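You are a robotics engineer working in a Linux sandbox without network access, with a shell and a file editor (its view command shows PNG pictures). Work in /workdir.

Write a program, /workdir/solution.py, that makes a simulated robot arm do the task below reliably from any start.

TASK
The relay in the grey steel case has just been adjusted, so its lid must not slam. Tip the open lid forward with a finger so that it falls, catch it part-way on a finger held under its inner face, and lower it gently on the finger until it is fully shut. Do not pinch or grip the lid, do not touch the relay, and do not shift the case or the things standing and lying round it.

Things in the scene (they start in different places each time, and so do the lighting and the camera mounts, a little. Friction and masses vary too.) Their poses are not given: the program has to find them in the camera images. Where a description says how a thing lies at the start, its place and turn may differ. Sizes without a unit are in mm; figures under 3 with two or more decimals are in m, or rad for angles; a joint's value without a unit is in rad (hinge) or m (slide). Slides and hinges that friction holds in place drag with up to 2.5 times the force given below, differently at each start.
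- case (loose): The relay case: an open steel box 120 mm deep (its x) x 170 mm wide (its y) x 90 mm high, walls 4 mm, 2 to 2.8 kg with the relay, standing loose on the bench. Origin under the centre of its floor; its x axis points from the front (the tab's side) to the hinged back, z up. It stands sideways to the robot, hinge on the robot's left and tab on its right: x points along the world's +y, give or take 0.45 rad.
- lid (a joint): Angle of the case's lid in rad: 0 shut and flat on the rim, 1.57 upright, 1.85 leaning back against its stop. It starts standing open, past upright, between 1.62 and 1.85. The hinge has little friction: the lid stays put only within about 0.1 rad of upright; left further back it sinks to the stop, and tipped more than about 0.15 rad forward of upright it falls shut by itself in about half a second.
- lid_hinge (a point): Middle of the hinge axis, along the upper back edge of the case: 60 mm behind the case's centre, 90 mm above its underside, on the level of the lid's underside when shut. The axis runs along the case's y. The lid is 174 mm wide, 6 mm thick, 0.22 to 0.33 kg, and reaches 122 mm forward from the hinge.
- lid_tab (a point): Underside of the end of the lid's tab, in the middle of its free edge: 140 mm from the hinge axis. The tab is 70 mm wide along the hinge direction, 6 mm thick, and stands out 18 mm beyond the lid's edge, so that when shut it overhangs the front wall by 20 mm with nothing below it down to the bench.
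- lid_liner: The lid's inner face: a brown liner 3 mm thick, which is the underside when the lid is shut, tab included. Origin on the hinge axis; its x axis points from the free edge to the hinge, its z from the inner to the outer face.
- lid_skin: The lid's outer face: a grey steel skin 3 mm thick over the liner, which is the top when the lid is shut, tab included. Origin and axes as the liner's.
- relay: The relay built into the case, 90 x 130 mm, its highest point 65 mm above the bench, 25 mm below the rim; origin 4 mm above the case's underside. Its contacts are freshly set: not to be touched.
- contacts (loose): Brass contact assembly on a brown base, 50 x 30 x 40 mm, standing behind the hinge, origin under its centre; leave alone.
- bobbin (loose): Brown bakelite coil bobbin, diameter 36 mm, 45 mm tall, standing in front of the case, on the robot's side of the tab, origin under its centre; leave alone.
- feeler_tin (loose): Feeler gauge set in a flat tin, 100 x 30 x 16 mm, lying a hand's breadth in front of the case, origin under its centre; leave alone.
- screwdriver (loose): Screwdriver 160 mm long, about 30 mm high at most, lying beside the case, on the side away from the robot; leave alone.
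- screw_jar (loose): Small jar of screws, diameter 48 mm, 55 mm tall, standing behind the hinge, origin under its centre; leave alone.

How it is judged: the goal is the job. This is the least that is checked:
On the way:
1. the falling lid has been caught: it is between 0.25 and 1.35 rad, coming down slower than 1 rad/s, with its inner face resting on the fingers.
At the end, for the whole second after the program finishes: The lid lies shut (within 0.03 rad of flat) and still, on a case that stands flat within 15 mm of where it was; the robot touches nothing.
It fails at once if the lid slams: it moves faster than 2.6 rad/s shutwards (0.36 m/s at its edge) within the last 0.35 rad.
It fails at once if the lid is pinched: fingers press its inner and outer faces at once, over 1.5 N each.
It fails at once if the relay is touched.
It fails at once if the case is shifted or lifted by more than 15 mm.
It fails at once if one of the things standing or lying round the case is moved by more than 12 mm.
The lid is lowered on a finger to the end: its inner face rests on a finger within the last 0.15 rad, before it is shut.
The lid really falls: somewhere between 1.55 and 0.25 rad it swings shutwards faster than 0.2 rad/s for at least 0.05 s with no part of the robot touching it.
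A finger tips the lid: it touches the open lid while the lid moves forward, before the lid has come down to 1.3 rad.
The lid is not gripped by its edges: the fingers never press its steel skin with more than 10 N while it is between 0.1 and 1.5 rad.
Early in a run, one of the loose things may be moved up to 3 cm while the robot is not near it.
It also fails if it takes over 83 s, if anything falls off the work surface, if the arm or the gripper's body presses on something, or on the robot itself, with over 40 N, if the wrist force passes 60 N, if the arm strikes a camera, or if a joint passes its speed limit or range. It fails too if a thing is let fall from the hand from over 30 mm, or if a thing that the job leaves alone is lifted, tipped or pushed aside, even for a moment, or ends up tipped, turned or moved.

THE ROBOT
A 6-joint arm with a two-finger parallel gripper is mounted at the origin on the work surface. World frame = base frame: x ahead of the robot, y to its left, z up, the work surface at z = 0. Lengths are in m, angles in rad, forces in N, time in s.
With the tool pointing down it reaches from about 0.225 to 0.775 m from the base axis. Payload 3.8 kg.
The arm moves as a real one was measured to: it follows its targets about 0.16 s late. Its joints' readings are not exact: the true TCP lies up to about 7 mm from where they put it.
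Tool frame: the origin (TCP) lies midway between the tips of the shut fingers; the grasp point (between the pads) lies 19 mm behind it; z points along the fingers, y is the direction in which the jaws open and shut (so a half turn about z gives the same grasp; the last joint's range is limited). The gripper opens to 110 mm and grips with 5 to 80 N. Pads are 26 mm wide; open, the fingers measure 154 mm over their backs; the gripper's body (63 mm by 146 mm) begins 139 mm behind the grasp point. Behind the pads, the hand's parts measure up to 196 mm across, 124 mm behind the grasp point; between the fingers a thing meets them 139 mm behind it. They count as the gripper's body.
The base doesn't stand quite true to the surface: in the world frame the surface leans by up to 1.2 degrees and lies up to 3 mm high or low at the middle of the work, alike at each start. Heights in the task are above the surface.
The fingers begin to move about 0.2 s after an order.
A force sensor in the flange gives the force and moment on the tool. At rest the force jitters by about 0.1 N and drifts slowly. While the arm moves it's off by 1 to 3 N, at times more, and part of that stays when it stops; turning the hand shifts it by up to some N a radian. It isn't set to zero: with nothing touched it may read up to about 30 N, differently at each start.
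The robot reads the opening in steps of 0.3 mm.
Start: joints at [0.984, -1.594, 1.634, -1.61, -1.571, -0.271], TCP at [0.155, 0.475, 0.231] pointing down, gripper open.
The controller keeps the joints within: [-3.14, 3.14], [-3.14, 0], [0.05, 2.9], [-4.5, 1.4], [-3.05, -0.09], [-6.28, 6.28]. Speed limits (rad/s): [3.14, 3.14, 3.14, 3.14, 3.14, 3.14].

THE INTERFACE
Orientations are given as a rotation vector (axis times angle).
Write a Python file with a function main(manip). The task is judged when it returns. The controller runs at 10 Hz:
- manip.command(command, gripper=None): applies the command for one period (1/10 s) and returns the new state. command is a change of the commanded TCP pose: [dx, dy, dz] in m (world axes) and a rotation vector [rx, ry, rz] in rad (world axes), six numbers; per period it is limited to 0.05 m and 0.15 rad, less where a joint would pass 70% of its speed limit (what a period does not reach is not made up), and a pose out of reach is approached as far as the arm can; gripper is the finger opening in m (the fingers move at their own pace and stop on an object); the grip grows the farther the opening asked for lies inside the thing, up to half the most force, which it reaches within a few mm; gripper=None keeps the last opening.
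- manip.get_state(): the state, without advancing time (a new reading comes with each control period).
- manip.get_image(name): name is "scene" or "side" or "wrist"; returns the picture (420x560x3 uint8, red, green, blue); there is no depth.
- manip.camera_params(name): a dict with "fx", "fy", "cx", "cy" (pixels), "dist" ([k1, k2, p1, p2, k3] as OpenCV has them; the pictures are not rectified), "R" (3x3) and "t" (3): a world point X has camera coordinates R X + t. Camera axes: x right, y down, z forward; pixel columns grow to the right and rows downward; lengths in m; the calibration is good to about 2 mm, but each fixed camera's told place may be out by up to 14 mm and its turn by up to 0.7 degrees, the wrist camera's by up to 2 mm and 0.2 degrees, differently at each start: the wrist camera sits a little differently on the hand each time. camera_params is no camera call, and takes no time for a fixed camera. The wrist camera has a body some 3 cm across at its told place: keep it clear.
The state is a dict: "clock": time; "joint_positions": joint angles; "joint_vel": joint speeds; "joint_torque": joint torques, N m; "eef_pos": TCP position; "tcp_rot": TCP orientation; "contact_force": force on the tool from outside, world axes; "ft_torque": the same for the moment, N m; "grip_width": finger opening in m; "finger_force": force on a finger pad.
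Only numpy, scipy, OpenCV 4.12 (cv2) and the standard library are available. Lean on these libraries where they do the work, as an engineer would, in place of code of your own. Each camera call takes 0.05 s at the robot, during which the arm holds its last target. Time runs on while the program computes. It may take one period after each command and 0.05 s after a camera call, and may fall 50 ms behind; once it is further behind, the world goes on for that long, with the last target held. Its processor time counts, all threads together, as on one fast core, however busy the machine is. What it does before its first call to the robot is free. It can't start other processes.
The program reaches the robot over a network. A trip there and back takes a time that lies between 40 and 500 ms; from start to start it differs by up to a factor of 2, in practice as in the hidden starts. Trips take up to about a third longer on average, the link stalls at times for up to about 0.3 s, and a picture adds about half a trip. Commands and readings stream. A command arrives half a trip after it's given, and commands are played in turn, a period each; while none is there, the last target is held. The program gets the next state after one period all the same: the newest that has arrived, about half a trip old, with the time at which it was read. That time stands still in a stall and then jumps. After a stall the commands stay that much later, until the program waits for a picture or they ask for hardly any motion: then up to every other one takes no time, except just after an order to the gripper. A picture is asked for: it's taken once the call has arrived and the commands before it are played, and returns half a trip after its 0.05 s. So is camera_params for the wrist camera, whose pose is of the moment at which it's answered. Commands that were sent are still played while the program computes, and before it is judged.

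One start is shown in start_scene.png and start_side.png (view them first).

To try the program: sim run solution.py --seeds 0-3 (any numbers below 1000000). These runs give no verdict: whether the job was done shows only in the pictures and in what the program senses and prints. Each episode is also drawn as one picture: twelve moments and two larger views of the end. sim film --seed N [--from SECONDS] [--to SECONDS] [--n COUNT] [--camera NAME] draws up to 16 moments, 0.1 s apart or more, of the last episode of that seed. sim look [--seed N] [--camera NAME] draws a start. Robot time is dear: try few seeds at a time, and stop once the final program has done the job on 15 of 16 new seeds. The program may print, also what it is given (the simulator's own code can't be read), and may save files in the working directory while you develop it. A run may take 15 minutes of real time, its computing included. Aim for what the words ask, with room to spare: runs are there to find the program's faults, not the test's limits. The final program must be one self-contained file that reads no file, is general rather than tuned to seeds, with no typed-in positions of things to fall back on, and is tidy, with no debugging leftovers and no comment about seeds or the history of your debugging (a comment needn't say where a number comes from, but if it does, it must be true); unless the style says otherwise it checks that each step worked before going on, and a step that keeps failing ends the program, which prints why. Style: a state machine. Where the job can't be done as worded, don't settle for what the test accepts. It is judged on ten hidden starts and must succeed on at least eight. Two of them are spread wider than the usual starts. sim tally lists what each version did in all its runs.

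View /workdir/start_scene.png

View /workdir/start_side.png

```bash
cd /workdir; ls -la; sim --help; sim run --help; sim look --help; sim film --help; nproc; python3 -c "import scipy,cv2,numpy;print(scipy.__version__,cv2.__version__,numpy.__version__)"
```

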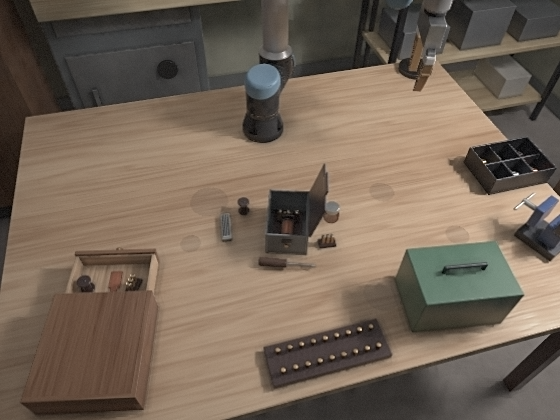

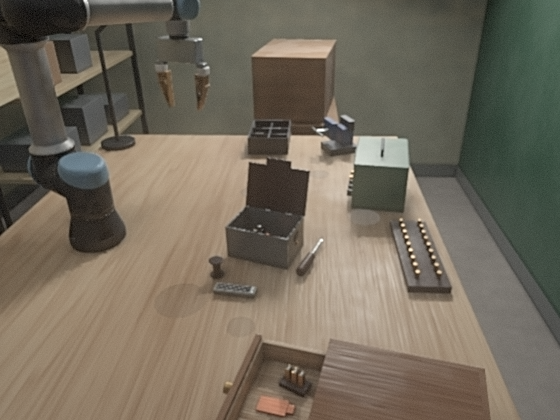

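```text
total 636
drwxr-xr-x  3 agent agent   4096 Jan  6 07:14 .
drwxr-xr-x 23 root  root    4096 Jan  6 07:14 ..
drwxr-xr-x  2 agent agent   4096 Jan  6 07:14 pics
-rw-r--r--  1 agent agent 310643 Jan  1  1970 start_scene.png
-rw-r--r--  1 agent agent 325628 Jan  1  1970 start_side.png
usage: sim [-h] {run,look,film,tally} ...

positional arguments:
  {run,look,film,tally}

options:
  -h, --help            show this help message and exit
usage: sim run [-h] [--seeds SEEDS] [--film] program

positional arguments:
  program

options:
  -h, --help     show this help message and exit
  --seeds SEEDS
  --film
usage: sim look [-h] [--seed SEED] [--camera CAMERA]

options:
  -h, --help       show this help message and exit
  --seed SEED
  --camera CAMERA
usage: sim film [-h] [--seed SEED] [--from START] [--to STOP] [--n N]
                [--camera CAMERA]

options:
  -h, --help       show this help message and exit
  --seed SEED
  --from START
  --to STOP
  --n N
  --camera CAMERA
4
1.16.1 4.12.0 2.3.5
```

```bash
cd /workdir; sim look --seed 1; sim look --seed 1 --camera wrist; sim look --seed 2 --camera side; ls pics; sim tally
```

```text
picture: /workdir/pics/look_1.png
picture: /workdir/pics/look_2.png
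picture: /workdir/pics/look_3.png
look_1.png
look_2.png
look_3.png
no runs yet
```

View /workdir/pics/look_1.png

View /workdir/pics/look_2.png

View /workdir/pics/look_3.png

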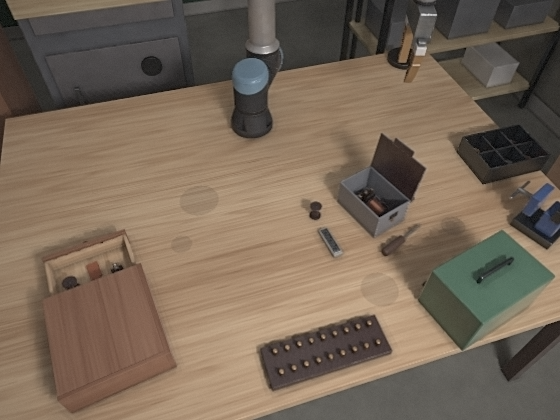

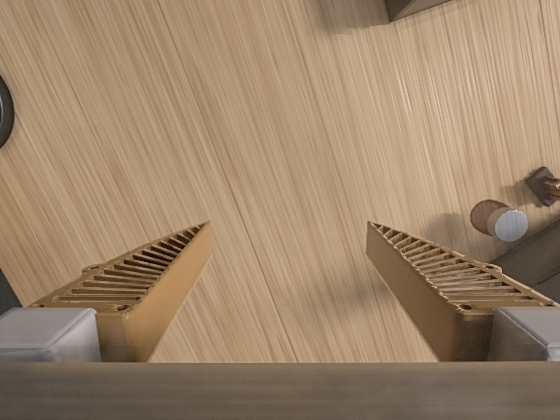

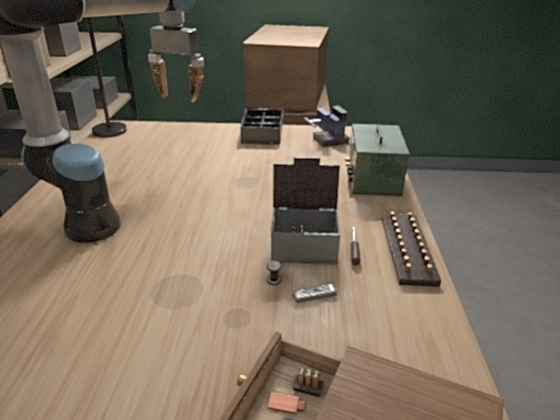

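```bash
cd /workdir; mkdir -p dev data; cat > dev/probe.py <<'E'
import numpy as np, pickle
np.set_printoptions(precision=4,suppress=True)
def main(m):
    s=m.get_state(); print(s)
    for n in ("scene","side","wrist"):
        p=m.camera_params(n); print(n,p); R=np.array(p['R']);print('pos',-R.T@np.array(p['t']))
    from scipy.spatial.transform import Rotation as Ro
    T=Ro.from_rotvec(s['tcp_rot']).as_matrix(); print(T); print('cam in tool',T.T@(-R.T@np.array(p['t'])-s['eef_pos'])); print(T.T@R.T)
    pickle.dump({n:(m.get_image(n),m.camera_params(n)) for n in ("scene","side","wrist")},open('/workdir/data/probe.pkl','wb'))
    print(m.get_state()['clock'])
E
sim run dev/probe.py --seeds 1
for s in 3 4 5 6 7 8 9 10 11 12 13 14; do sim look --seed $s; done
```

```text
seed 1: ran (4.08 s)
  peaks (forces smoothed over 0.04 s; joint_speed as a share of its limit): {'wrist_N': 0.03, 'joint_speed': 0.0}
  printed:
    {'clock': 0.0, 'joint_positions': array([ 0.9837, -1.5943,  1.6338, -1.6103, -1.5708, -0.2713]), 'joint_vel': array([-0.0009,  0.0004, -0.003 ,  0.0006,  0.0032,  0.0027]), 'joint_torque': array([  0.0915, -24.2151, -24.4855,  -2.77  ,   0.0064,   0.0116]), 'eef_pos': array([0.1553, 0.4753, 0.2311]), 'tcp_rot': array([-1.8445,  2.5431, -0.    ]), 'contact_force': array([ 0.7046, -6.029 , -2.5356]), 'ft_torque': array([ 0.0142, -0.0218,  0.0719]), 'finger_force': 0.0, 'grip_width': 0.11034599999999999}
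    scene {'fx': 453.79095905087485, 'fy': 453.79095905087485, 'cx': 277.90599919716266, 'cy': 205.72658475532631, 'dist': array([0.0138, 0.    , 0.    , 0.    , 0.    ]), 'R': array([[ 0.2939,  0.9556,  0.0228],
           [ 0.7344, -0.2105, -0.6453],
           [-0.6118,  0.2064, -0.7636]]), 't': array([-0.0973, -0.304 ,  1.637 ])}
    pos [ 1.2534 -0.3089  1.0561]
    side {'fx': 463.7248661062925, 'fy': 463.7248661062925, 'cx': 279.0567497725376, 'cy': 204.13241254400967, 'dist': array([-0.0063,  0.    ,  0.    ,  0.    ,  0.    ]), 'R': array([[ 0.9988,  0.0424, -0.0246],
           [-0.0016, -0.4743, -0.8803],
           [-0.049 ,  0.8793, -0.4737]]), 't': array([-0.5169,  0.0905,  1.3016])}
    pos [ 0.5801 -1.0797  0.6835]
    wrist {'fx': 324.100515225616, 'fy': 324.100515225616, 'cx': 283.79655067089453, 'cy': 205.88959793070615, 'dist': array([-0.0117,  0.    ,  0.    ,  0.    ,  0.    ]), 'R': array([[ 0.9504, -0.311 ,  0.0006],
           [-0.3039, -0.9282,  0.2147],
           [-0.0662, -0.2042, -0.9767]]), 't': array([0.0052, 0.4588, 0.5632])}
    pos [0.1718 0.5425 0.4515]
    [[-0.3106 -0.9505  0.    ]
     [-0.9505  0.3106  0.    ]
     [-0.     -0.     -1.    ]]
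    cam in tool [-0.069   0.0052 -0.2204]
    [[ 0.0004  0.9767  0.2147]
     [-1.      0.0006 -0.0005]
     [-0.0006 -0.2147  0.9767]]
    2.6167
1 run
picture: /workdir/pics/look_4.png
picture: /workdir/pics/look_5.png
picture: /workdir/pics/look_6.png
picture: /workdir/pics/look_7.png
picture: /workdir/pics/look_8.png
picture: /workdir/pics/look_9.png
picture: /workdir/pics/look_10.png
picture: /workdir/pics/look_11.png
picture: /workdir/pics/look_12.png
picture: /workdir/pics/look_13.png
picture: /workdir/pics/look_14.png
picture: /workdir/pics/look_15.png
```

```bash
cd /workdir; python3 -c "
import cv2,numpy as np
im=[cv2.imread(f'pics/look_{i}.png') for i in range(4,16)]
cv2.imwrite('data/m.png',np.vstack([np.hstack(im[i*3:i*3+3]) for i in range(4)]))"
```

View /workdir/data/m.png

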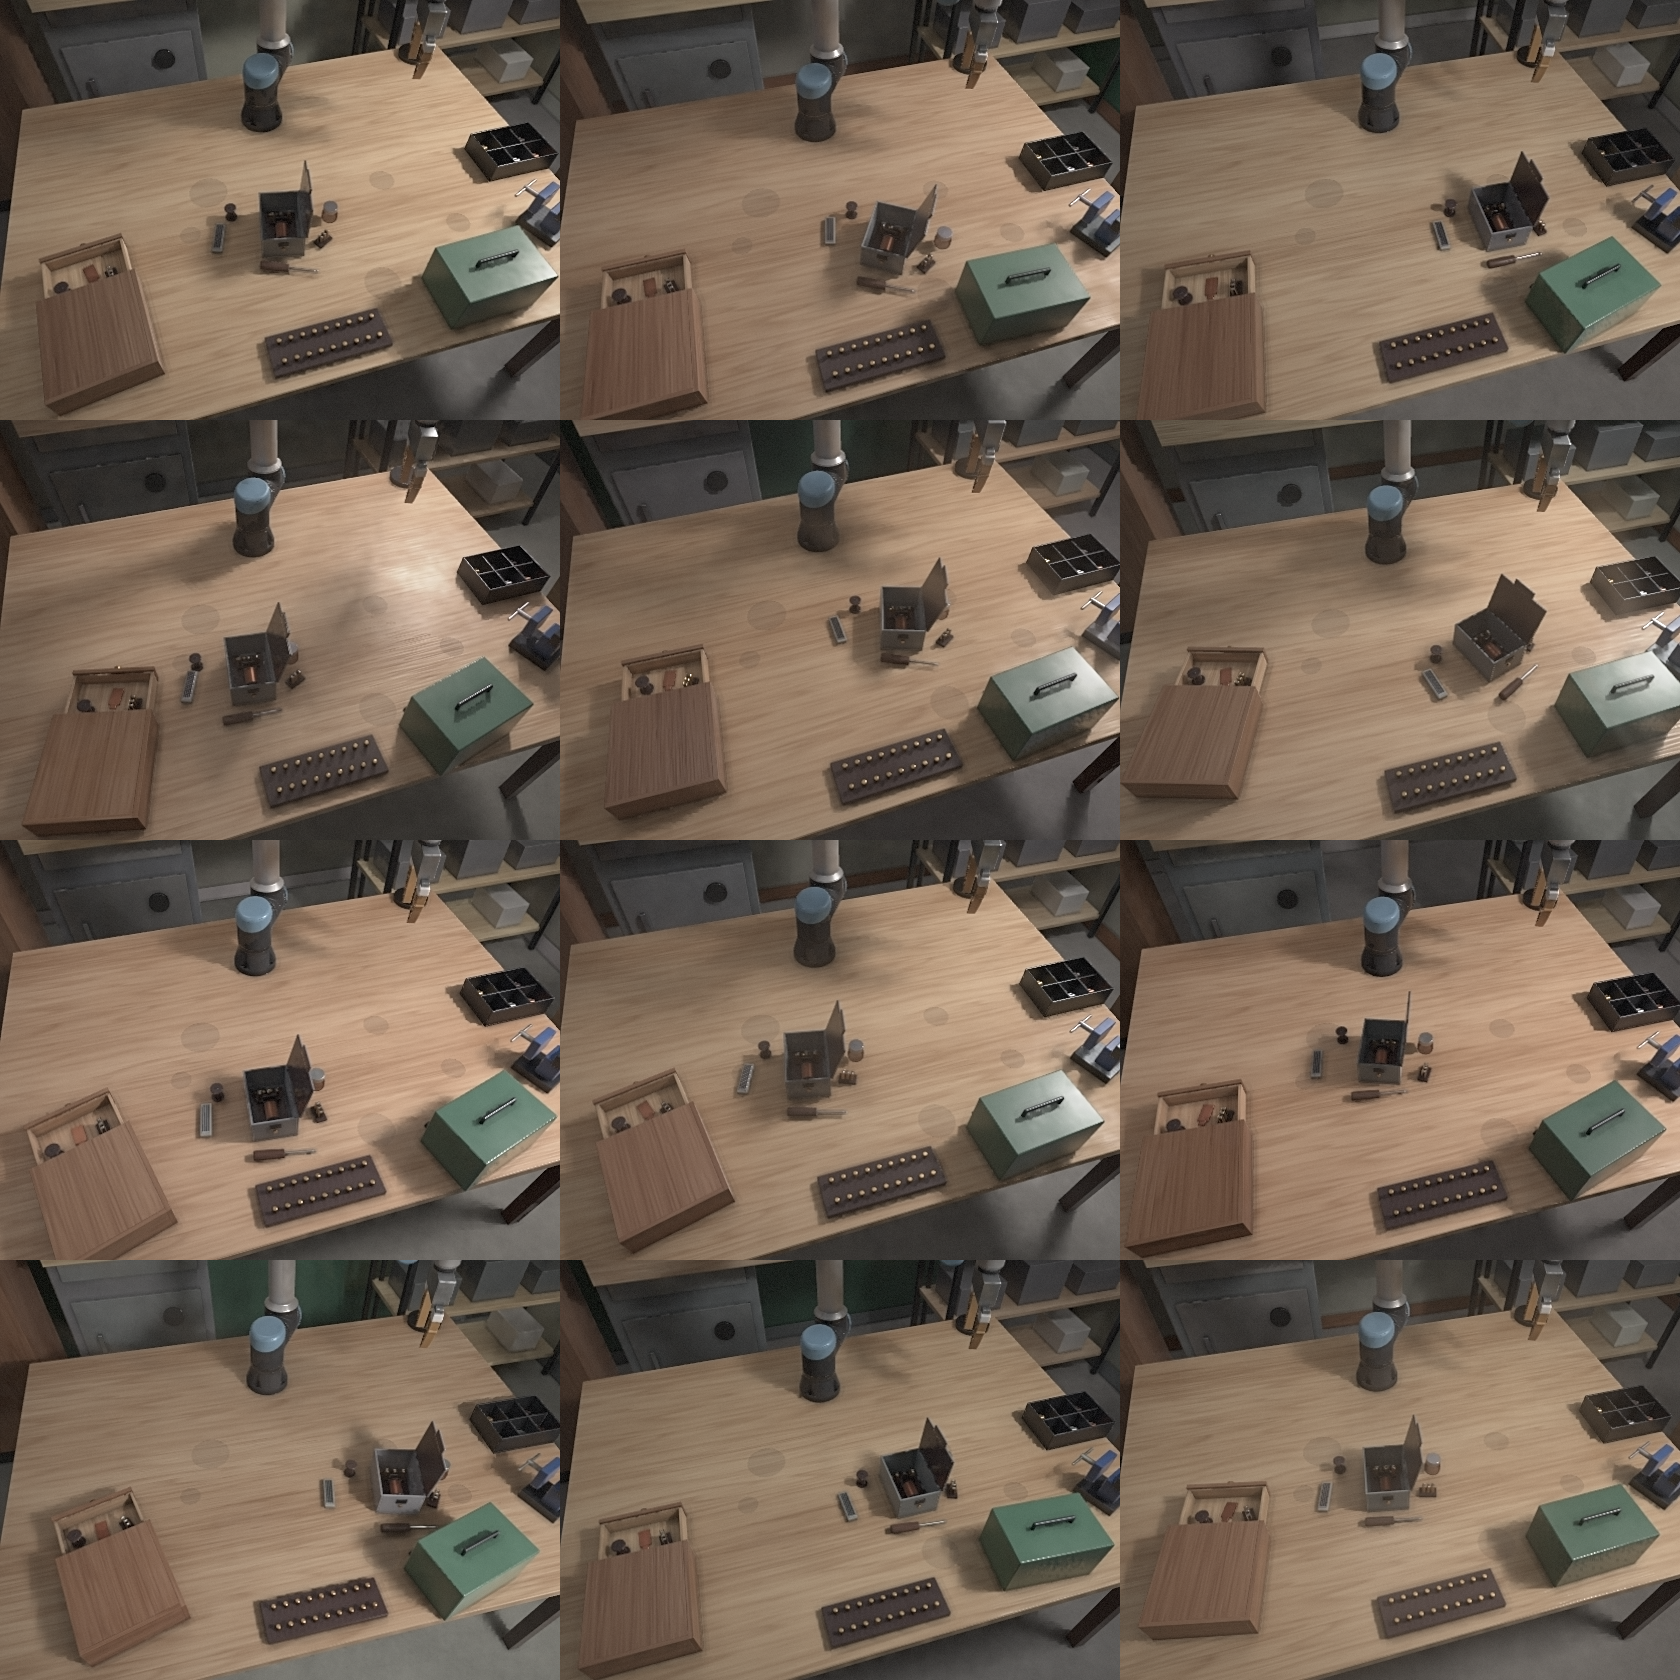

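```bash
cd /workdir; cat > dev/grab.py <<'E'
import numpy as np, pickle, glob
def main(m):
    k=len(glob.glob('/workdir/data/fix_*.pkl'))
    d={n:(m.get_image(n),m.camera_params(n)) for n in ("scene","side")}
    k=int(d['scene'][1]['fx']*1000)
    pickle.dump(d,open(f'/workdir/data/fix_{k}.pkl','wb')); print(k, m.get_state()['clock'])
E
sim run dev/grab.py --seeds 4-11; ls data
```

```text
seed 4: ran (2.56 s)
  peaks (forces smoothed over 0.04 s; joint_speed as a share of its limit): {'wrist_N': 0.02, 'joint_speed': 0.0}
  printed:
    453790 1.025
seed 5: ran (2.4 s)
  peaks (forces smoothed over 0.04 s; joint_speed as a share of its limit): {'wrist_N': 0.02, 'joint_speed': 0.0}
  printed:
    453790 0.95
seed 6: ran (2.4 s)
  peaks (forces smoothed over 0.04 s; joint_speed as a share of its limit): {'wrist_N': 0.02, 'joint_speed': 0.0}
  printed:
    453790 0.9417
seed 7: ran (2.78 s)
  peaks (forces smoothed over 0.04 s; joint_speed as a share of its limit): {'wrist_N': 0.02, 'joint_speed': 0.0}
  printed:
    453790 1.275
seed 8: ran (2.88 s)
  peaks (forces smoothed over 0.04 s; joint_speed as a share of its limit): {'wrist_N': 0.02, 'joint_speed': 0.0}
  printed:
    453790 1.3917
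seed 9: ran (2.13 s)
  peaks (forces smoothed over 0.04 s; joint_speed as a share of its limit): {'wrist_N': 0.02, 'joint_speed': 0.0}
  printed:
    453790 0.725
seed 10: ran (2.71 s)
  peaks (forces smoothed over 0.04 s; joint_speed as a share of its limit): {'wrist_N': 0.02, 'joint_speed': 0.0}
  printed:
    453790 1.225
seed 11: ran (2.18 s)
  peaks (forces smoothed over 0.04 s; joint_speed as a share of its limit): {'wrist_N': 0.02, 'joint_speed': 0.0}
  printed:
    453790 0.7167
8 run
fix_453790.pkl
m.png
probe.pkl
```

```bash
cd /workdir; cat > dev/c1.py <<'E'
import numpy as np, cv2, pickle,time
def fg(img):
    f=cv2.GaussianBlur(img.astype(np.float32),(0,0),1.0)+4
    lum=f.mean(2); warm=(f[...,0]-f[...,2])/lum; green=(f[...,1]-f[...,0])/lum
    h,w=lum.shape; mid=np.s_[h//3:2*h//3,w//4:3*w//4]
    L=np.median(lum[mid]); W=np.median(warm[mid])
    dark=np.clip((0.62-lum/L)/0.15,0,1); grey=np.clip((0.6-warm/W)/0.25,0,1)*np.clip((1.3-lum/L)/0.2,0,1)
    return np.maximum(dark,grey)*np.clip((0.16-green)/0.08,0,1)
ims=[cv2.imread(f'pics/look_{i}.png')[...,::-1] for i in range(4,16)]
ims[0]=cv2.imread('start_side.png')[...,::-1]; ims[1]=cv2.imread('pics/look_3.png')[...,::-1]
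im=[(fg(i)*255).astype(np.uint8) for i in ims]
cv2.imwrite('data/m.png',np.vstack([np.hstack(im[i*3:i*3+3]) for i in range(4)]))
E
python3 dev/c1.py
```

View /workdir/data/m.png

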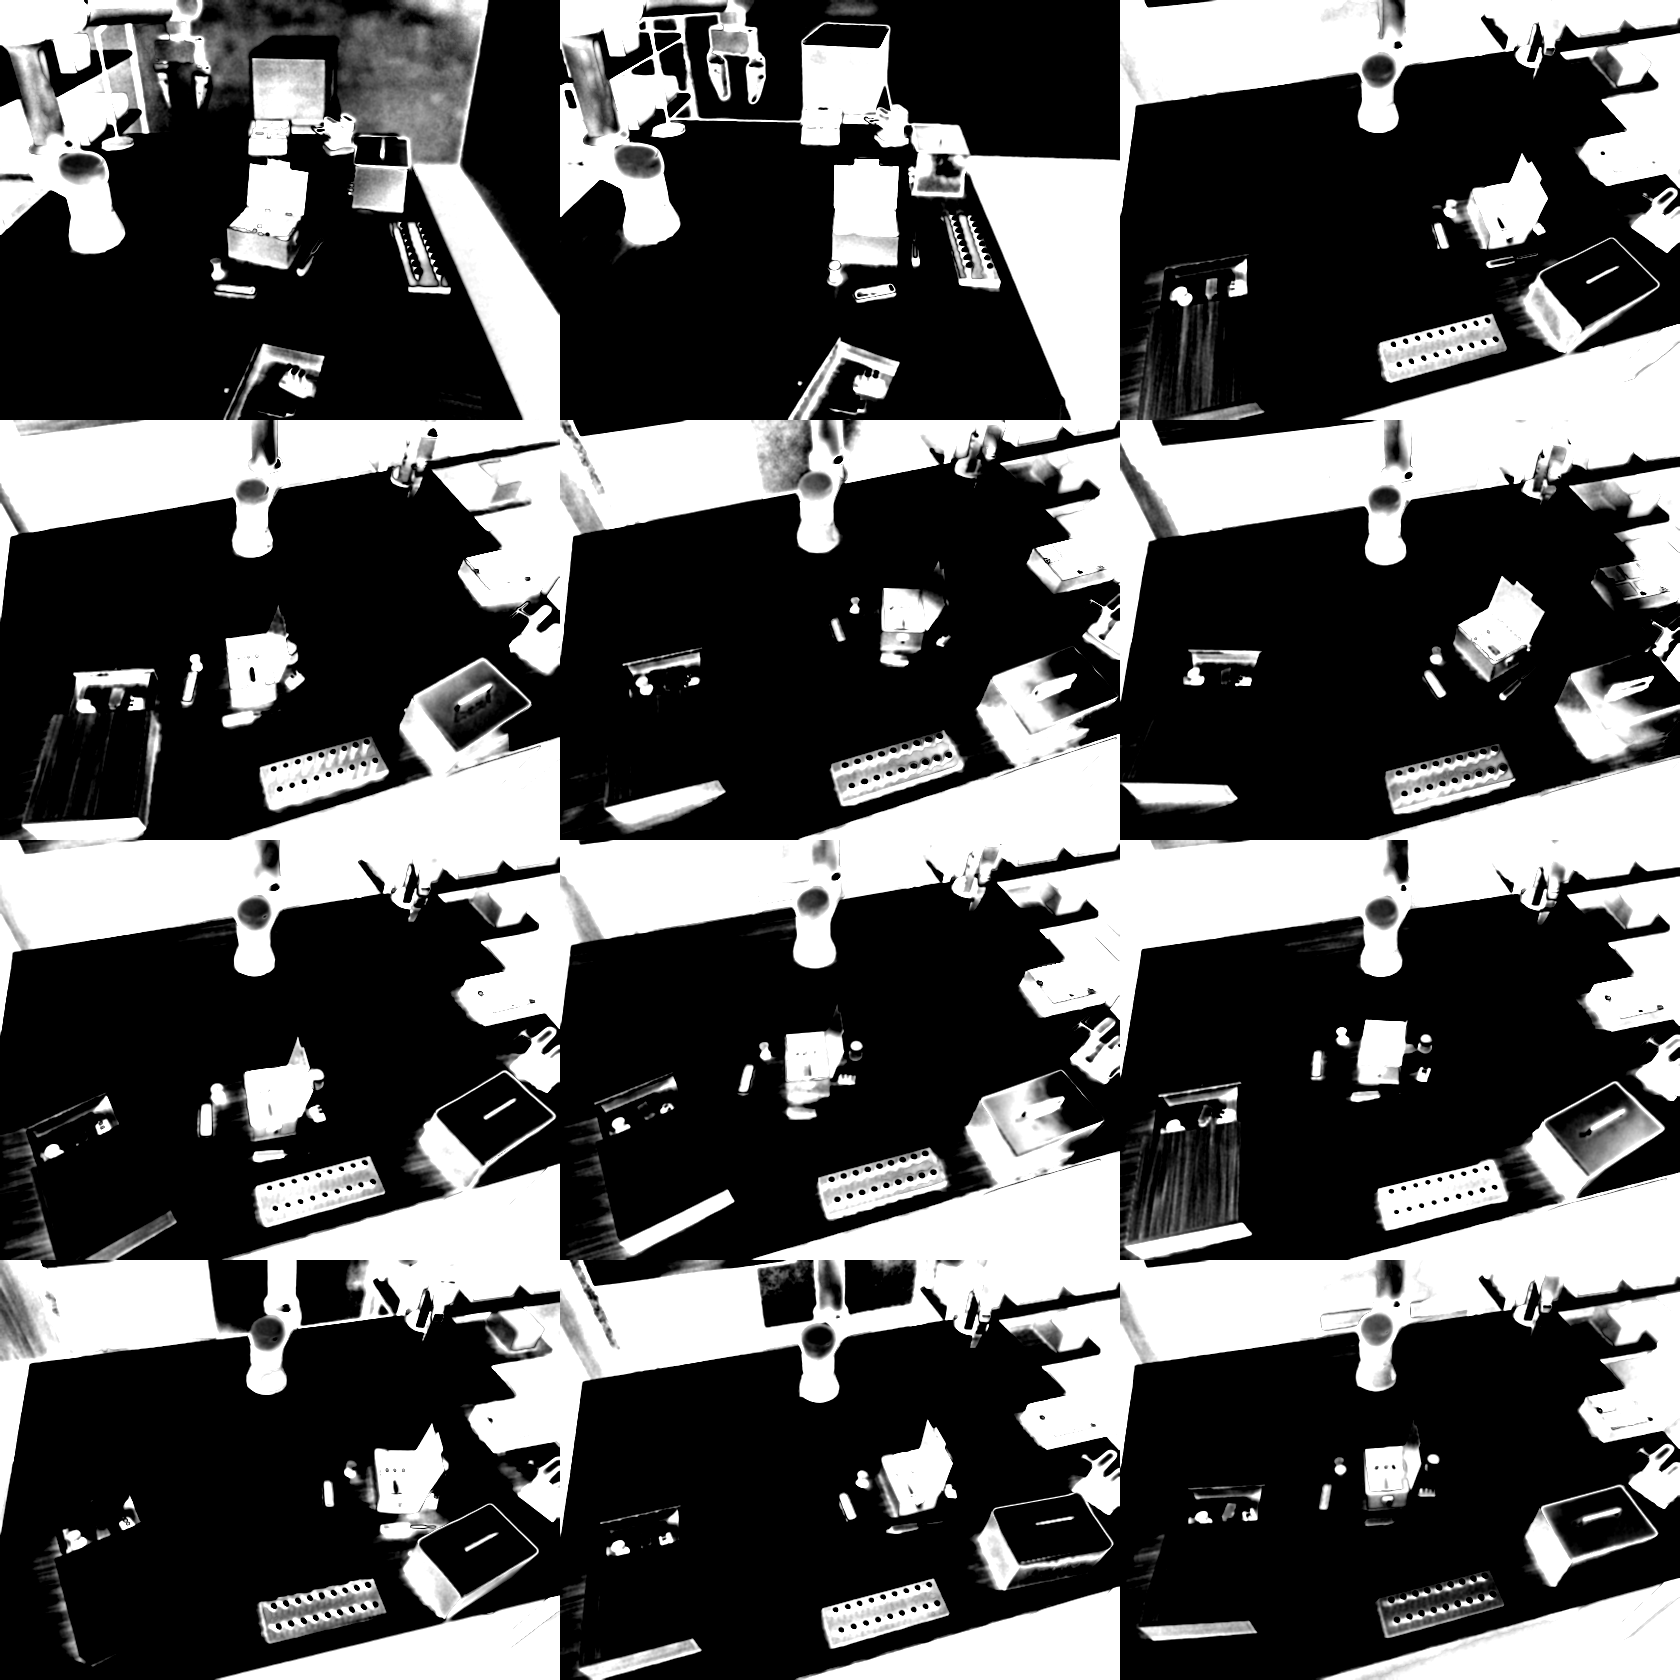

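```bash
cd /workdir; cat > dev/lib.py <<'E'
import itertools

import cv2
import numpy as np
from scipy import ndimage, optimize
from scipy.spatial.transform import Rotation

# ---------------------------------------------------------------- the case

HINGE = np.array([0.060, 0.0, 0.090])
HALF_DEPTH, HALF_WIDTH, HEIGHT, WALL = 0.060, 0.085, 0.090, 0.004
LID_REACH, LID_HALF_WIDTH, LID_THICKNESS = 0.122, 0.087, 0.006
TAB_REACH, TAB_HALF_WIDTH = 0.140, 0.035
LID_STOP = 1.85

# A case pose is a vector with these entries.
X, Y, Z, YAW, LEAN_X, LEAN_Y, LID = range(7)


def loop(corners):
    return list(zip(corners, corners[1:] + corners[:1]))


def rectangle(a, b, z):
    return [(-a, -b, z), (a, -b, z), (a, b, z), (-a, b, z)]


def lid_outline(z):
    half = [(0, LID_HALF_WIDTH), (-LID_REACH, LID_HALF_WIDTH),
            (-LID_REACH, TAB_HALF_WIDTH), (-TAB_REACH, TAB_HALF_WIDTH)]
    return loop([(x, y, z) for x, y in half] + [(x, -y, z) for x, y in half[::-1]])[:-1]


FOOT, RIM = rectangle(HALF_DEPTH, HALF_WIDTH, 0), rectangle(HALF_DEPTH, HALF_WIDTH, HEIGHT)
MOUTH = rectangle(HALF_DEPTH - WALL, HALF_WIDTH - WALL, HEIGHT)
BODY_EDGES = loop(FOOT) + loop(RIM) + loop(MOUTH) + list(zip(FOOT, RIM))
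LID_EDGES = lid_outline(0) + lid_outline(LID_THICKNESS)
BODY_BOXES = [(FOOT[0], RIM[2])]
LID_BOXES = [((-LID_REACH, -LID_HALF_WIDTH, 0), (0, LID_HALF_WIDTH, LID_THICKNESS)),
             ((-TAB_REACH, -TAB_HALF_WIDTH, 0), (0, TAB_HALF_WIDTH, LID_THICKNESS))]


def case_rotation(pose):
    lean = pose[..., [LEAN_X, LEAN_Y, X]] * [1, 1, 0]
    return Rotation.from_rotvec(lean) * Rotation.from_rotvec(pose[..., [YAW]] * [0, 0, 1])


def place(poses, points, on_lid):
    """World positions (poses x points x 3) of points given in the body's or the lid's frame."""
    poses = np.atleast_2d(poses)
    swing = Rotation.from_rotvec(poses[:, [LID]] * [0, 1, 0]).as_matrix()
    local = np.where(on_lid[:, None], points @ swing.transpose(0, 2, 1) + HINGE, points)
    return local @ case_rotation(poses).as_matrix().transpose(0, 2, 1) + poses[:, None, :3]


def blocked(eye, points, boxes):
    """Which of the points are hidden from the eye by the axis-aligned boxes."""
    hidden = np.zeros(len(points), bool)
    rays = points - eye + 1e-12
    for low, high in boxes:
        a, b = (np.add(low, 1e-4) - eye) / rays, (np.subtract(high, 1e-4) - eye) / rays
        enter, leave = np.minimum(a, b).max(1), np.maximum(a, b).min(1)
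        hidden |= (enter < leave) & (enter < 1) & (leave > 0)
    return hidden


def sample_edges(spacing):
    points, along, on_lid = [], [], []
    for edges, flag in ((BODY_EDGES, False), (LID_EDGES, True)):
        for a, b in np.array(edges):
            length = np.linalg.norm(b - a)
            n = max(2, round(length / spacing))
            points += [a + (b - a) * (i + 0.5) / n for i in range(n)]
            along += [(b - a) / length] * n
            on_lid += [flag] * n
    return np.array(points), np.array(along), np.array(on_lid)


# ---------------------------------------------------------------- vision

BINS = 8


class View:
    """One picture with its calibration and, for the wrist camera, the hand that hides part of it."""

    def __init__(self, image, params, hand=None):
        self.image, self.params, self.hand = image, params, hand
        self.R, self.t = np.array(params["R"]), np.array(params["t"])
        self.eye = -self.R.T @ self.t
        self.tone = cv2.GaussianBlur(np.log(image.astype(np.float32) + 20), (0, 0), 0.7)
        self.distances = None

    def project(self, points):
        c, k = points @ self.R.T + self.t, self.params["dist"]
        u = c[..., :2] / np.maximum(c[..., 2:], 1e-3)
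        r2 = np.minimum((u * u).sum(-1, keepdims=True), 2.0)
        u = u * (1 + r2 * (k[0] + r2 * (k[1] + r2 * k[4])))
        return u * [self.params["fx"], self.params["fy"]] + [self.params["cx"], self.params["cy"]]

    def index(self, pixels):
        h, w = self.image.shape[:2]
        p = np.rint(pixels).astype(int)
        return np.clip(p[..., 1], 0, h - 1), np.clip(p[..., 0], 0, w - 1)

    def visible_edges(self, pose, spacing):
        points, along, on_lid = sample_edges(spacing)
        world = place(pose, points, on_lid)[0]
        turn, swing = case_rotation(pose).inv(), Rotation.from_rotvec([0, -pose[LID], 0])
        eye, local = turn.apply(self.eye - pose[:3]), turn.apply(world - pose[:3])
        hidden = blocked(eye, local, BODY_BOXES)
        hidden |= blocked(swing.apply(eye - HINGE), swing.apply(local - HINGE), LID_BOXES)
        if self.hand is not None:
            position, rotation, opening = self.hand
            back = rotation.inv()
            hidden |= blocked(back.apply(self.eye - position), back.apply(world - position), hand_boxes(opening))
        pixels = self.project(world)
        hidden |= ((pixels < 4) | (pixels > np.subtract(self.image.shape[1::-1], 5))).any(1)
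        return points[~hidden], along[~hidden], on_lid[~hidden]

    def outline(self, poses, edges):
        """Pixels of the edge samples and the edges' unit normals in the picture."""
        points, along, on_lid = edges
        pixels = self.project(place(poses, points, on_lid))
        step = self.project(place(poses, points + 1e-3 * along, on_lid)) - pixels
        return pixels, step[..., ::-1] * [1, -1] / (np.linalg.norm(step, axis=-1, keepdims=True) + 1e-9)

    def edge_distances(self):
        """Distance to the nearest picture edge, one map for each edge direction."""
        if self.distances is None:
            gx, gy = (cv2.Sobel(self.tone, cv2.CV_32F, *d) / 8 for d in ((1, 0), (0, 1)))
            found = cv2.Canny((gx * 4000).astype(np.int16), (gy * 4000).astype(np.int16), 120, 260, L2gradient=True) > 0
            angle = 0.5 * np.arctan2(2 * (gx * gy).sum(2), (gx * gx - gy * gy).sum(2))
            off = [np.abs(np.sin(angle - i * np.pi / BINS)) for i in range(BINS)]
            self.distances = np.array([cv2.distanceTransform(np.uint8(~(found & (o < 0.35))), cv2.DIST_L2, 3) for o in off])
        return self.distances

    def mismatch(self, poses, edges, cap):
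        """Mean distance of the model's edges from like picture edges, as a share of the cap."""
        pixels, normals = self.outline(poses, edges)
        bins = np.rint(np.arctan2(normals[..., 1], normals[..., 0]) * BINS / np.pi).astype(int) % BINS
        return np.minimum(self.edge_distances()[(bins, *self.index(pixels))] / cap, 1).mean(1)

    def unlike_bench(self):
        """0..1: darker or greyer than the wood in the middle of the picture."""
        rgb = cv2.GaussianBlur(self.image.astype(np.float32), (0, 0), 1.0) + 4
        light = rgb.mean(2)
        warmth = (rgb[..., 0] - rgb[..., 2]) / light
        h, w = light.shape
        middle = np.s_[h // 3:2 * h // 3, w // 4:3 * w // 4]
        light, warmth = light / np.median(light[middle]), warmth / np.median(warmth[middle])
        dark = np.clip((0.68 - light) / 0.2, 0, 1)
        grey = np.clip((0.6 - warmth) / 0.25, 0, 1) * np.clip((1.3 - light) / 0.2, 0, 1)
        return np.maximum(dark, grey)


def hand_boxes(opening):
    boxes = [((-0.036, -0.10, -0.25), (0.036, 0.10, -0.150))]
    for side in (-1, 1):
        for z0, z1, thick in ((-0.03, 0.003, 0.014), (-0.16, -0.03, 0.028)):
            y = sorted((side * (opening / 2 - 0.002), side * (opening / 2 + thick)))
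            boxes.append(((-0.015, y[0], z0), (0.015, y[1], z1)))
    return boxes


def search(view, pose, spread, cap):
    """The pose within pose +- spread whose edges match the view best, and its mismatch."""
    free = np.flatnonzero(spread)
    edges = view.visible_edges(pose, 0.015)

    def cost(values):
        poses = np.tile(pose, (values.shape[1], 1))
        poses[:, free] = values.T
        return view.mismatch(poses, edges, cap)

    bounds = np.column_stack([pose - spread, pose + spread])[free]
    best = optimize.differential_evolution(cost, bounds, popsize=25, maxiter=45, tol=0, seed=0, polish=False,
                                           vectorized=True, updating="deferred")
    found = pose.copy()
    found[free] = best.x
    return found, best.fun


def candidates(views, count):
    """Places within the arm's reach where a case would cover what is not bench in all views."""
    xs, ys = np.arange(0.25, 0.78, 0.015), np.arange(-0.45, 0.55, 0.015)
    yaws = np.pi / 2 + np.linspace(-0.6, 0.6, 7)
    poses = np.array([[x, y, 0, yaw, 0, 0, 1.75] for x, y, yaw in itertools.product(xs, ys, yaws)])
    body = list(itertools.product((-0.045, 0.045), (-0.07, 0, 0.07), (0.02, 0.08)))
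    lid = list(itertools.product((-0.04, -0.10), (-0.065, 0, 0.065), (0,)))
    points = np.array(body + lid)
    world = place(poses, points, np.arange(len(points)) >= len(body))
    cover = sum(cv2.GaussianBlur(v.unlike_bench(), (0, 0), 2)[v.index(v.project(world))].mean(1) for v in views)
    cover = cover.reshape(len(xs), len(ys), len(yaws))
    peaks = np.flatnonzero(cover == ndimage.maximum_filter(cover, (9, 9, 13)))
    return poses[peaks[np.argsort(-cover.flat[peaks])][:count]]


def locate_roughly(views):
    """The case's pose from the fixed cameras, each fitted alone as their mounts are not exact."""
    results = []
    for start in candidates(views, 3):
        fits = []
        for view in views:
            pose, _ = search(view, start, np.array([0.05, 0.06, 0, 0.45, 0, 0, 0.15]), 5)
            fits.append(search(view, pose, np.array([0.015, 0.015, 0, 0.15, 0, 0, 0.15]), 4))
        results.append((np.mean([f[1] for f in fits]), [f[0] for f in fits], start, [f[1] for f in fits]))
    return sorted(results, key=lambda r: r[0])


def tool_rotation(pose, pitch):
    """Fingers pointing at the hinge side, pitch below level, jaws across the lid, camera away from the robot."""
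    s, c = np.sin(pitch), np.cos(pitch)
    axes = np.column_stack([[0, 1, 0], [s, 0, c], [c, 0, -s]])
    return case_rotation(pose) * Rotation.from_matrix(axes)
E
cat > dev/draw.py <<'E'
import cv2,numpy as np
def draw(v,pose,scale=2,crop=None,col=(0,255,0)):
    im=cv2.resize(np.ascontiguousarray(v.image[...,::-1]),None,fx=scale,fy=scale,interpolation=cv2.INTER_CUBIC)
    px=v.outline(pose,v.visible_edges(pose,0.006))[0][0]
    for p in (px+.5)*scale-.5: cv2.circle(im,(int(p[0]*16),int(p[1]*16)),12,col,-1,shift=4)
    if crop:
        c=(px.mean(0)*scale).astype(int); im=cv2.getRectSubPix(im,(crop,crop),(float(c[0]),float(c[1])))
    return im
E
cat > dev/t1.py <<'E'
from lib import *; from draw import *; import pickle,time
np.set_printoptions(precision=3,suppress=True)
o=[]
for f in ['data/probe.pkl','data/fix_453790.pkl']:
    d=pickle.load(open(f,'rb')); vs=[View(*d[n]) for n in ('scene','side')]
    t=time.time(); r=locate_roughly(vs); print(time.time()-t)
    for x in r: print(x)
    o+=[draw(v,p,3,420) for v,p in zip(vs,r[0][1])]
cv2.imwrite('data/m.png',np.hstack(o))
E
OMP_NUM_THREADS=1 python3 dev/t1.py
```

View /workdir/data/m.png

```text
2.88215970993042
(np.float64(0.16603413224220276), [array([0.5  , 0.237, 0.   , 1.875, 0.   , 0.   , 1.667]), array([0.498, 0.221, 0.   , 1.877, 0.   , 0.   , 1.546])], array([0.49 , 0.255, 0.   , 1.771, 0.   , 0.   , 1.75 ]), [np.float64(0.14160430431365967), np.float64(0.19046396017074585)])
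(np.float64(0.6448638439178467), [array([0.516, 0.612, 0.   , 1.468, 0.   , 0.   , 1.494]), array([0.452, 0.614, 0.   , 1.05 , 0.   , 0.   , 1.764])], array([0.46 , 0.54 , 0.   , 0.971, 0.   , 0.   , 1.75 ]), [np.float64(0.5935999155044556), np.float64(0.6961277723312378)])
(np.float64(0.7326497137546539), [array([0.756, 0.428, 0.   , 0.444, 0.   , 0.   , 1.622]), array([0.751, 0.486, 0.   , 1.001, 0.   , 0.   , 1.888])], array([0.775, 0.435, 0.   , 0.971, 0.   , 0.   , 1.75 ]), [np.float64(0.7249568104743958), np.float64(0.7403426170349121)])
2.8012871742248535
(np.float64(0.6234968304634094), [array([0.814, 0.502, 0.   , 1.55 , 0.   , 0.   , 1.689]), array([0.772, 0.607, 0.   , 1.536, 0.   , 0.   , 1.547])], array([0.775, 0.54 , 0.   , 0.971, 0.   , 0.   , 1.75 ]), [np.float64(0.6095611453056335), np.float64(0.6374325156211853)])
(np.float64(0.6278858184814453), [array([0.578, 0.21 , 0.   , 0.829, 0.   , 0.   , 1.642]), array([0.539, 0.174, 0.   , 0.601, 0.   , 0.   , 1.619])], array([0.535, 0.18 , 0.   , 0.971, 0.   , 0.   , 1.75 ]), [np.float64(0.6320480108261108), np.float64(0.6237236261367798)])
(np.float64(0.6364441215991974), [array([0.523, 0.597, 0.   , 1.493, 0.   , 0.   , 1.72 ]), array([0.488, 0.586, 0.   , 1.104, 0.   , 0.   , 1.509])], array([0.49 , 0.54 , 0.   , 0.971, 0.   , 0.   , 1.75 ]), [np.float64(0.6250098943710327), np.float64(0.6478783488273621)])
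```

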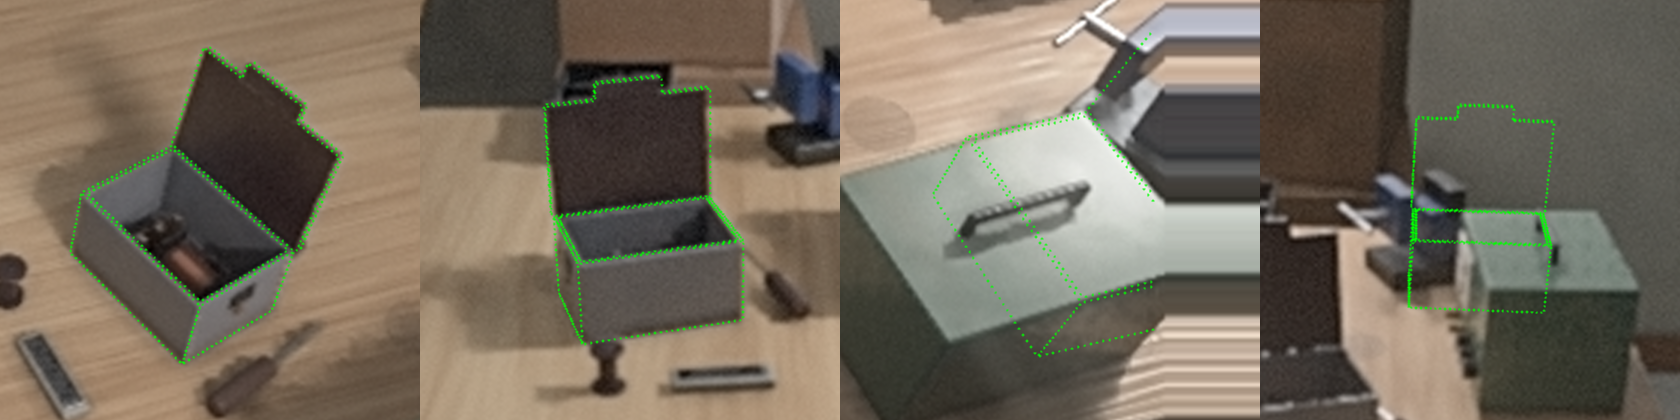

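```bash
cd /workdir; python3 - <<'E'
s=open('dev/lib.py').read()
a=s.index('def candidates'); b=s.index('def tool_rotation')
s=s[:a]+'''def grid(xs, ys, yaws, lids):
    return np.array([[x, y, 0, yaw, 0, 0, lid] for x, y, yaw, lid in itertools.product(xs, ys, yaws, lids)])


def likely_places(views, count):
    """Places in the arm's reach where something of the case's bulk stands with bench round it."""
    xs, ys = np.arange(0.25, 0.78, 0.015), np.arange(-0.45, 0.55, 0.015)
    poses = grid(xs, ys, [np.pi / 2], [1.75])
    body = list(itertools.product((-0.04, 0, 0.04), (-0.06, 0, 0.06), (0.02, 0.08)))
    ring = [(0.2 * np.cos(a), 0.2 * np.sin(a), 0) for a in np.linspace(0, 2 * np.pi, 18, endpoint=False)]
    weights = np.repeat([1, -0.5], [len(body), len(ring)])
    world = place(poses, np.array(body + ring), np.zeros(len(weights), bool))
    score = sum(cv2.GaussianBlur(v.unlike_bench(), (0, 0), 2)[v.index(v.project(world))] @ weights for v in views)
    score = score.reshape(len(xs), len(ys))
    peaks = np.flatnonzero(score == ndimage.maximum_filter(score, 9))
    return poses[peaks[np.argsort(-score.flat[peaks])][:count]]


def fit_fixed(view, start):
    """The best pose near a likely place for one fixed camera, and its mismatch."""
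    steps = np.arange(-0.056, 0.057, 0.008)
    found = []
    for yaw in np.pi / 2 + np.linspace(-0.7, 0.7, 15):
        poses = grid(start[X] + steps, start[Y] + steps, [yaw], [1.65, LID_STOP])
        costs = view.mismatch(poses, view.visible_edges(poses[len(poses) // 2], 0.025), 5)
        found.append((costs.min(), poses[costs.argmin()]))
    pose = min(found, key=lambda f: f[0])[1]
    return search(view, pose, np.array([0.015, 0.015, 0, 0.12, 0, 0, 0.2]), 4)


def locate_roughly(views):
    """The case's pose from the fixed cameras, each fitted alone as their mounts are not exact."""
    results=[]
    for start in likely_places(views, 4):
        poses, costs = zip(*(fit_fixed(view, start) for view in views))
        results.append((np.mean(costs), poses, start, costs))
        if np.mean(costs)<0.4: break
    return sorted(results, key=lambda r: r[0])


'''+s[b:]
open('dev/lib.py','w').write(s)
E
OMP_NUM_THREADS=1 python3 dev/t1.py
```

View /workdir/data/m.png

```text
0.9814600944519043
(np.float64(0.15912515670061111), (array([0.5  , 0.237, 0.   , 1.874, 0.   , 0.   , 1.672]), array([0.498, 0.223, 0.   , 1.878, 0.   , 0.   , 1.466])), array([0.49 , 0.285, 0.   , 1.571, 0.   , 0.   , 1.75 ]), (np.float64(0.14204587042331696), np.float64(0.17620444297790527)))
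1.0330479145050049
(np.float64(0.2191493883728981), (array([0.56 , 0.169, 0.   , 1.866, 0.   , 0.   , 1.747]), array([0.538, 0.169, 0.   , 1.898, 0.   , 0.   , 1.743])), array([0.535, 0.24 , 0.   , 1.571, 0.   , 0.   , 1.75 ]), (np.float64(0.16592301428318024), np.float64(0.27237576246261597)))
```

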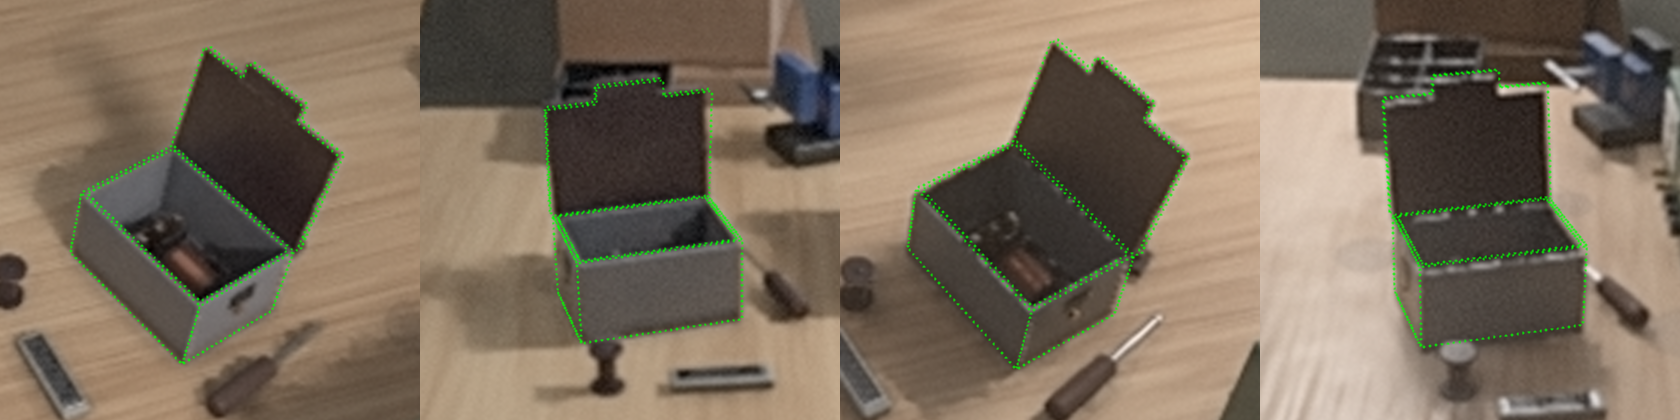

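```bash
cd /workdir; python3 - <<'E'
s=open('dev/lib.py').read()
s=s.replace('''    ring = [(''','''    body += list(itertools.product((0.075,), (-0.06, 0, 0.06), (0.13, 0.19)))
    ring = [(''').replace("np.arange(-0.056, 0.057, 0.008)","np.arange(-0.064, 0.065, 0.008)")
open('dev/lib.py','w').write(s)
E
OMP_NUM_THREADS=1 python3 dev/t1.py
cat > dev/kin.py <<'E'
from lib import *
np.set_printoptions(precision=2,suppress=True,linewidth=200)
D=[.1625,0,0,.1333,.0997,.341];A=[0,-.425,-.3922,0,0,0];AL=[np.pi/2,0,0,np.pi/2,-np.pi/2,0]
def fk(q):
    T=np.diag([-1.,-1,1,1]);o=[]
    for t,d,a,al in zip(q,D,A,AL):
        c,s,ca,sa=np.cos(t),np.sin(t),np.cos(al),np.sin(al)
        T=T@np.array([[c,-s*ca,s*sa,a*c],[s,c*ca,-c*sa,a*s],[0,sa,ca,d],[0,0,0,1]]);o.append(T)
    return o
q0=np.array([0.9837,-1.5943,1.6338,-1.6103,-1.5708,-0.2713])
R0=Rotation.from_rotvec([-1.8445,2.5431,0]); off=Rotation.from_matrix(fk(q0)[-1][:3,:3]).inv()*R0
def ik(p,R,q):
    def f(q):
        T=fk(q)[-1]; return np.r_[T[:3,3]-p,0.3*(Rotation.from_matrix(T[:3,:3])*off*R.inv()).as_rotvec()]
    r=optimize.least_squares(f,q); return r.x,np.linalg.norm(r.fun)
if __name__=='__main__':
  print(fk(q0)[-1][:3,3],off.as_rotvec())
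  for sk in (0,0.5):
   for x,y in [(.42,-.1),(.42,.25),(.52,.05),(.62,-.1),(.62,.25)]:
    for dy in (-.45,0,.45):
        pose=np.array([x,y,0,np.pi/2+dy,0,0,0]); q=np.array([0,-1.4,1.5,-1.6,-1.57,0])
        for a in np.linspace(1.5,.35,6):
            th=max(0,a-.35); p=case_rotation(pose).apply(HINGE+[-.13*np.cos(th),0,.13*np.sin(th)+.02])+pose[:3]
            q,e=ik(p,tool_rotation(pose,a)*Rotation.from_rotvec([0,-sk,0]),q)
        T=fk(q); print(sk,x,y,dy,q,round(e,3),'w1',T[2][:3,3],'w2',T[3][:3,3],'w3',T[4][:3,3])
E
python3 dev/kin.py
```

```text
1.1010286808013916
(np.float64(0.15953979641199112), (array([0.5  , 0.237, 0.   , 1.874, 0.   , 0.   , 1.668]), array([0.498, 0.223, 0.   , 1.877, 0.   , 0.   , 1.467])), array([0.49 , 0.24 , 0.   , 1.571, 0.   , 0.   , 1.75 ]), (np.float64(0.14287514984607697), np.float64(0.17620444297790527)))
1.0765531063079834
(np.float64(0.18684325367212296), (array([0.56 , 0.168, 0.   , 1.871, 0.   , 0.   , 1.759]), array([0.539, 0.161, 0.   , 1.898, 0.   , 0.   , 1.859])), array([0.55 , 0.18 , 0.   , 1.571, 0.   , 0.   , 1.75 ]), (np.float64(0.15210506319999695), np.float64(0.22158144414424896)))
[0.16 0.47 0.23] [ 0.   -0.    1.57]
0 0.42 -0.1 -0.45 [-1.33 -1.21  1.88 -1.11 -0.93 -1.29] 0.0 w1 [ 0.11 -0.44  0.32] w2 [ 0.24 -0.41  0.32] w3 [ 0.25 -0.45  0.23]
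0 0.42 -0.1 0 [-1.07 -0.94  1.44 -0.89 -1.1  -1.39] 0.0 w1 [ 0.28 -0.52  0.32] w2 [ 0.4  -0.46  0.32] w3 [ 0.42 -0.49  0.23]
0 0.42 -0.1 0.45 [-0.83 -0.71  1.02 -0.67 -1.3  -1.47] 0.0 w1 [ 0.47 -0.51  0.32] w2 [ 0.57 -0.43  0.32] w3 [ 0.59 -0.45  0.23]
0 0.42 0.25 -0.45 [-0.9  -1.85  2.6  -1.45 -0.56 -0.96] 0.0 w1 [ 0.11 -0.13  0.3 ] w2 [ 0.21 -0.05  0.3 ] w3 [ 0.25 -0.1   0.23]
0 0.42 0.25 0 [-0.63 -1.37  2.13 -1.31 -0.71 -1.13] 0.0 w1 [ 0.3  -0.22  0.31] w2 [ 0.38 -0.11  0.31] w3 [ 0.42 -0.14  0.23]
0 0.42 0.25 0.45 [-0.4  -1.05  1.63 -1.03 -0.9  -1.28] 0.0 w1 [ 0.5  -0.21  0.32] w2 [ 0.55 -0.08  0.32] w3 [ 0.59 -0.1   0.23]
0 0.52 0.05 -0.45 [-1.   -1.34  2.09 -1.36 -0.64 -1.06] 0.0 w1 [ 0.21 -0.33  0.31] w2 [ 0.32 -0.25  0.31] w3 [ 0.35 -0.3   0.23]
0 0.52 0.05 0 [-0.8  -1.01  1.56 -1.02 -0.85 -1.25] 0.0 w1 [ 0.39 -0.4   0.32] w2 [ 0.49 -0.31  0.32] w3 [ 0.52 -0.34  0.23]
0 0.52 0.05 0.45 [-0.59 -0.69  0.99 -0.7  -1.08 -1.37] 0.0 w1 [ 0.58 -0.39  0.32] w2 [ 0.66 -0.28  0.32] w3 [ 0.69 -0.3   0.23]
0 0.62 -0.1 -0.45 [-1.   -0.99  1.55 -1.17 -0.64 -1.06] 0.0 w1 [ 0.31 -0.48  0.31] w2 [ 0.42 -0.4   0.31] w3 [ 0.45 -0.45  0.23]
0 0.62 -0.1 0 [-0.84 -0.59  0.81 -0.67 -0.89 -1.27] 0.0 w1 [ 0.49 -0.55  0.32] w2 [ 0.59 -0.46  0.32] w3 [ 0.62 -0.49  0.23]
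0 0.62 -0.1 0.45 [-0.7  -0.2  -0.   -0.26 -1.1  -1.38] 0.045 w1 [ 0.61 -0.51  0.33] w2 [ 0.7  -0.41  0.33] w3 [ 0.73 -0.44  0.24]
0 0.62 0.25 -0.45 [-0.51 -1.28  2.25 -2.37 -0.36 -0.19] 0.0 w1 [ 0.3  -0.17  0.24] w2 [ 0.36 -0.05  0.24] w3 [ 0.45 -0.1   0.23]
0 0.62 0.25 0 [-0.43 -1.    1.59 -1.3  -0.55 -0.93] 0.0 w1 [ 0.5  -0.23  0.3 ] w2 [ 0.56 -0.11  0.3 ] w3 [ 0.62 -0.14  0.23]
0 0.62 0.25 0.45 [-0.3  -0.58  0.8  -0.71 -0.81 -1.22] 0.0 w1 [ 0.71 -0.22  0.31] w2 [ 0.74 -0.09  0.31] w3 [ 0.79 -0.1   0.23]
0.5 0.42 -0.1 -0.45 [-1.61 -1.51  2.33 -1.31 -0.69 -1.35] 0.0 w1 [-0.01 -0.29  0.3 ] w2 [ 0.12 -0.3   0.3 ] w3 [ 0.12 -0.35  0.21]
0.5 0.42 -0.1 0 [-1.31 -1.18  1.88 -1.12 -0.83 -1.45] 0.0 w1 [ 0.12 -0.45  0.3 ] w2 [ 0.25 -0.41  0.3 ] w3 [ 0.26 -0.45  0.21]
0.5 0.42 -0.1 0.45 [-1.06 -0.92  1.44 -0.88 -1.01 -1.55] 0.0 w1 [ 0.29 -0.52  0.31] w2 [ 0.41 -0.46  0.31] w3 [ 0.43 -0.49  0.21]
0.5 0.42 0.25 -0.45 [-1.57 -3.08  2.79 -0.22 -0.68 -1.32] 0.011 w1 [-0.    0.05  0.3 ] w2 [0.13 0.05 0.3 ] w3 [0.13 0.   0.22]
0.5 0.42 0.25 0 [-0.88 -1.78  2.62 -1.58 -0.46 -1.06] 0.0 w1 [ 0.11 -0.13  0.29] w2 [ 0.21 -0.05  0.29] w3 [ 0.26 -0.1   0.21]
0.5 0.42 0.25 0.45 [-0.61 -1.34  2.13 -1.34 -0.61 -1.28] 0.0 w1 [ 0.31 -0.22  0.3 ] w2 [ 0.38 -0.11  0.3 ] w3 [ 0.43 -0.14  0.21]
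0.5 0.52 0.05 -0.45 [-1.2  -1.7   2.63 -1.9  -0.37 -0.81] 0.0 w1 [ 0.07 -0.17  0.27] w2 [ 0.19 -0.12  0.27] w3 [ 0.22 -0.2   0.21]
0.5 0.52 0.05 0 [-0.99 -1.3   2.09 -1.4  -0.55 -1.2 ] 0.0 w1 [ 0.21 -0.33  0.29] w2 [ 0.33 -0.25  0.29] w3 [ 0.36 -0.3   0.21]
0.5 0.52 0.05 0.45 [-0.79 -0.98  1.55 -1.02 -0.76 -1.41] 0.0 w1 [ 0.4 -0.4  0.3] w2 [ 0.49 -0.31  0.3 ] w3 [ 0.53 -0.34  0.21]
0.5 0.62 -0.1 -0.45 [-1.11 -1.27  2.2  -2.11 -0.33 -0.59] 0.0 w1 [ 0.16 -0.32  0.25] w2 [ 0.28 -0.26  0.25] w3 [ 0.32 -0.35  0.21]
0.5 0.62 -0.1 0 [-0.99 -0.96  1.55 -1.2  -0.55 -1.2 ] 0.0 w1 [ 0.31 -0.48  0.29] w2 [ 0.42 -0.4   0.29] w3 [ 0.46 -0.45  0.21]
0.5 0.62 -0.1 0.45 [-0.83 -0.57  0.8  -0.66 -0.8  -1.43] 0.0 w1 [ 0.5  -0.55  0.3 ] w2 [ 0.6  -0.46  0.3 ] w3 [ 0.63 -0.49  0.21]
0.5 0.62 0.25 -0.45 [-0.41 -0.99  2.54 -4.16 -0.63  0.95] 0.0 w1 [ 0.22 -0.1   0.13] w2 [0.27 0.03 0.13] w3 [0.32 0.   0.21]
0.5 0.62 0.25 0 [-0.51 -1.17  2.26 -2.72 -0.31 -0.11] 0.0 w1 [ 0.3  -0.17  0.21] w2 [ 0.37 -0.05  0.21] w3 [ 0.46 -0.1   0.21]
0.5 0.62 0.25 0.45 [-0.43 -0.97  1.59 -1.36 -0.46 -1.05] 0.0 w1 [ 0.51 -0.23  0.29] w2 [ 0.56 -0.11  0.29] w3 [ 0.63 -0.14  0.21]
```

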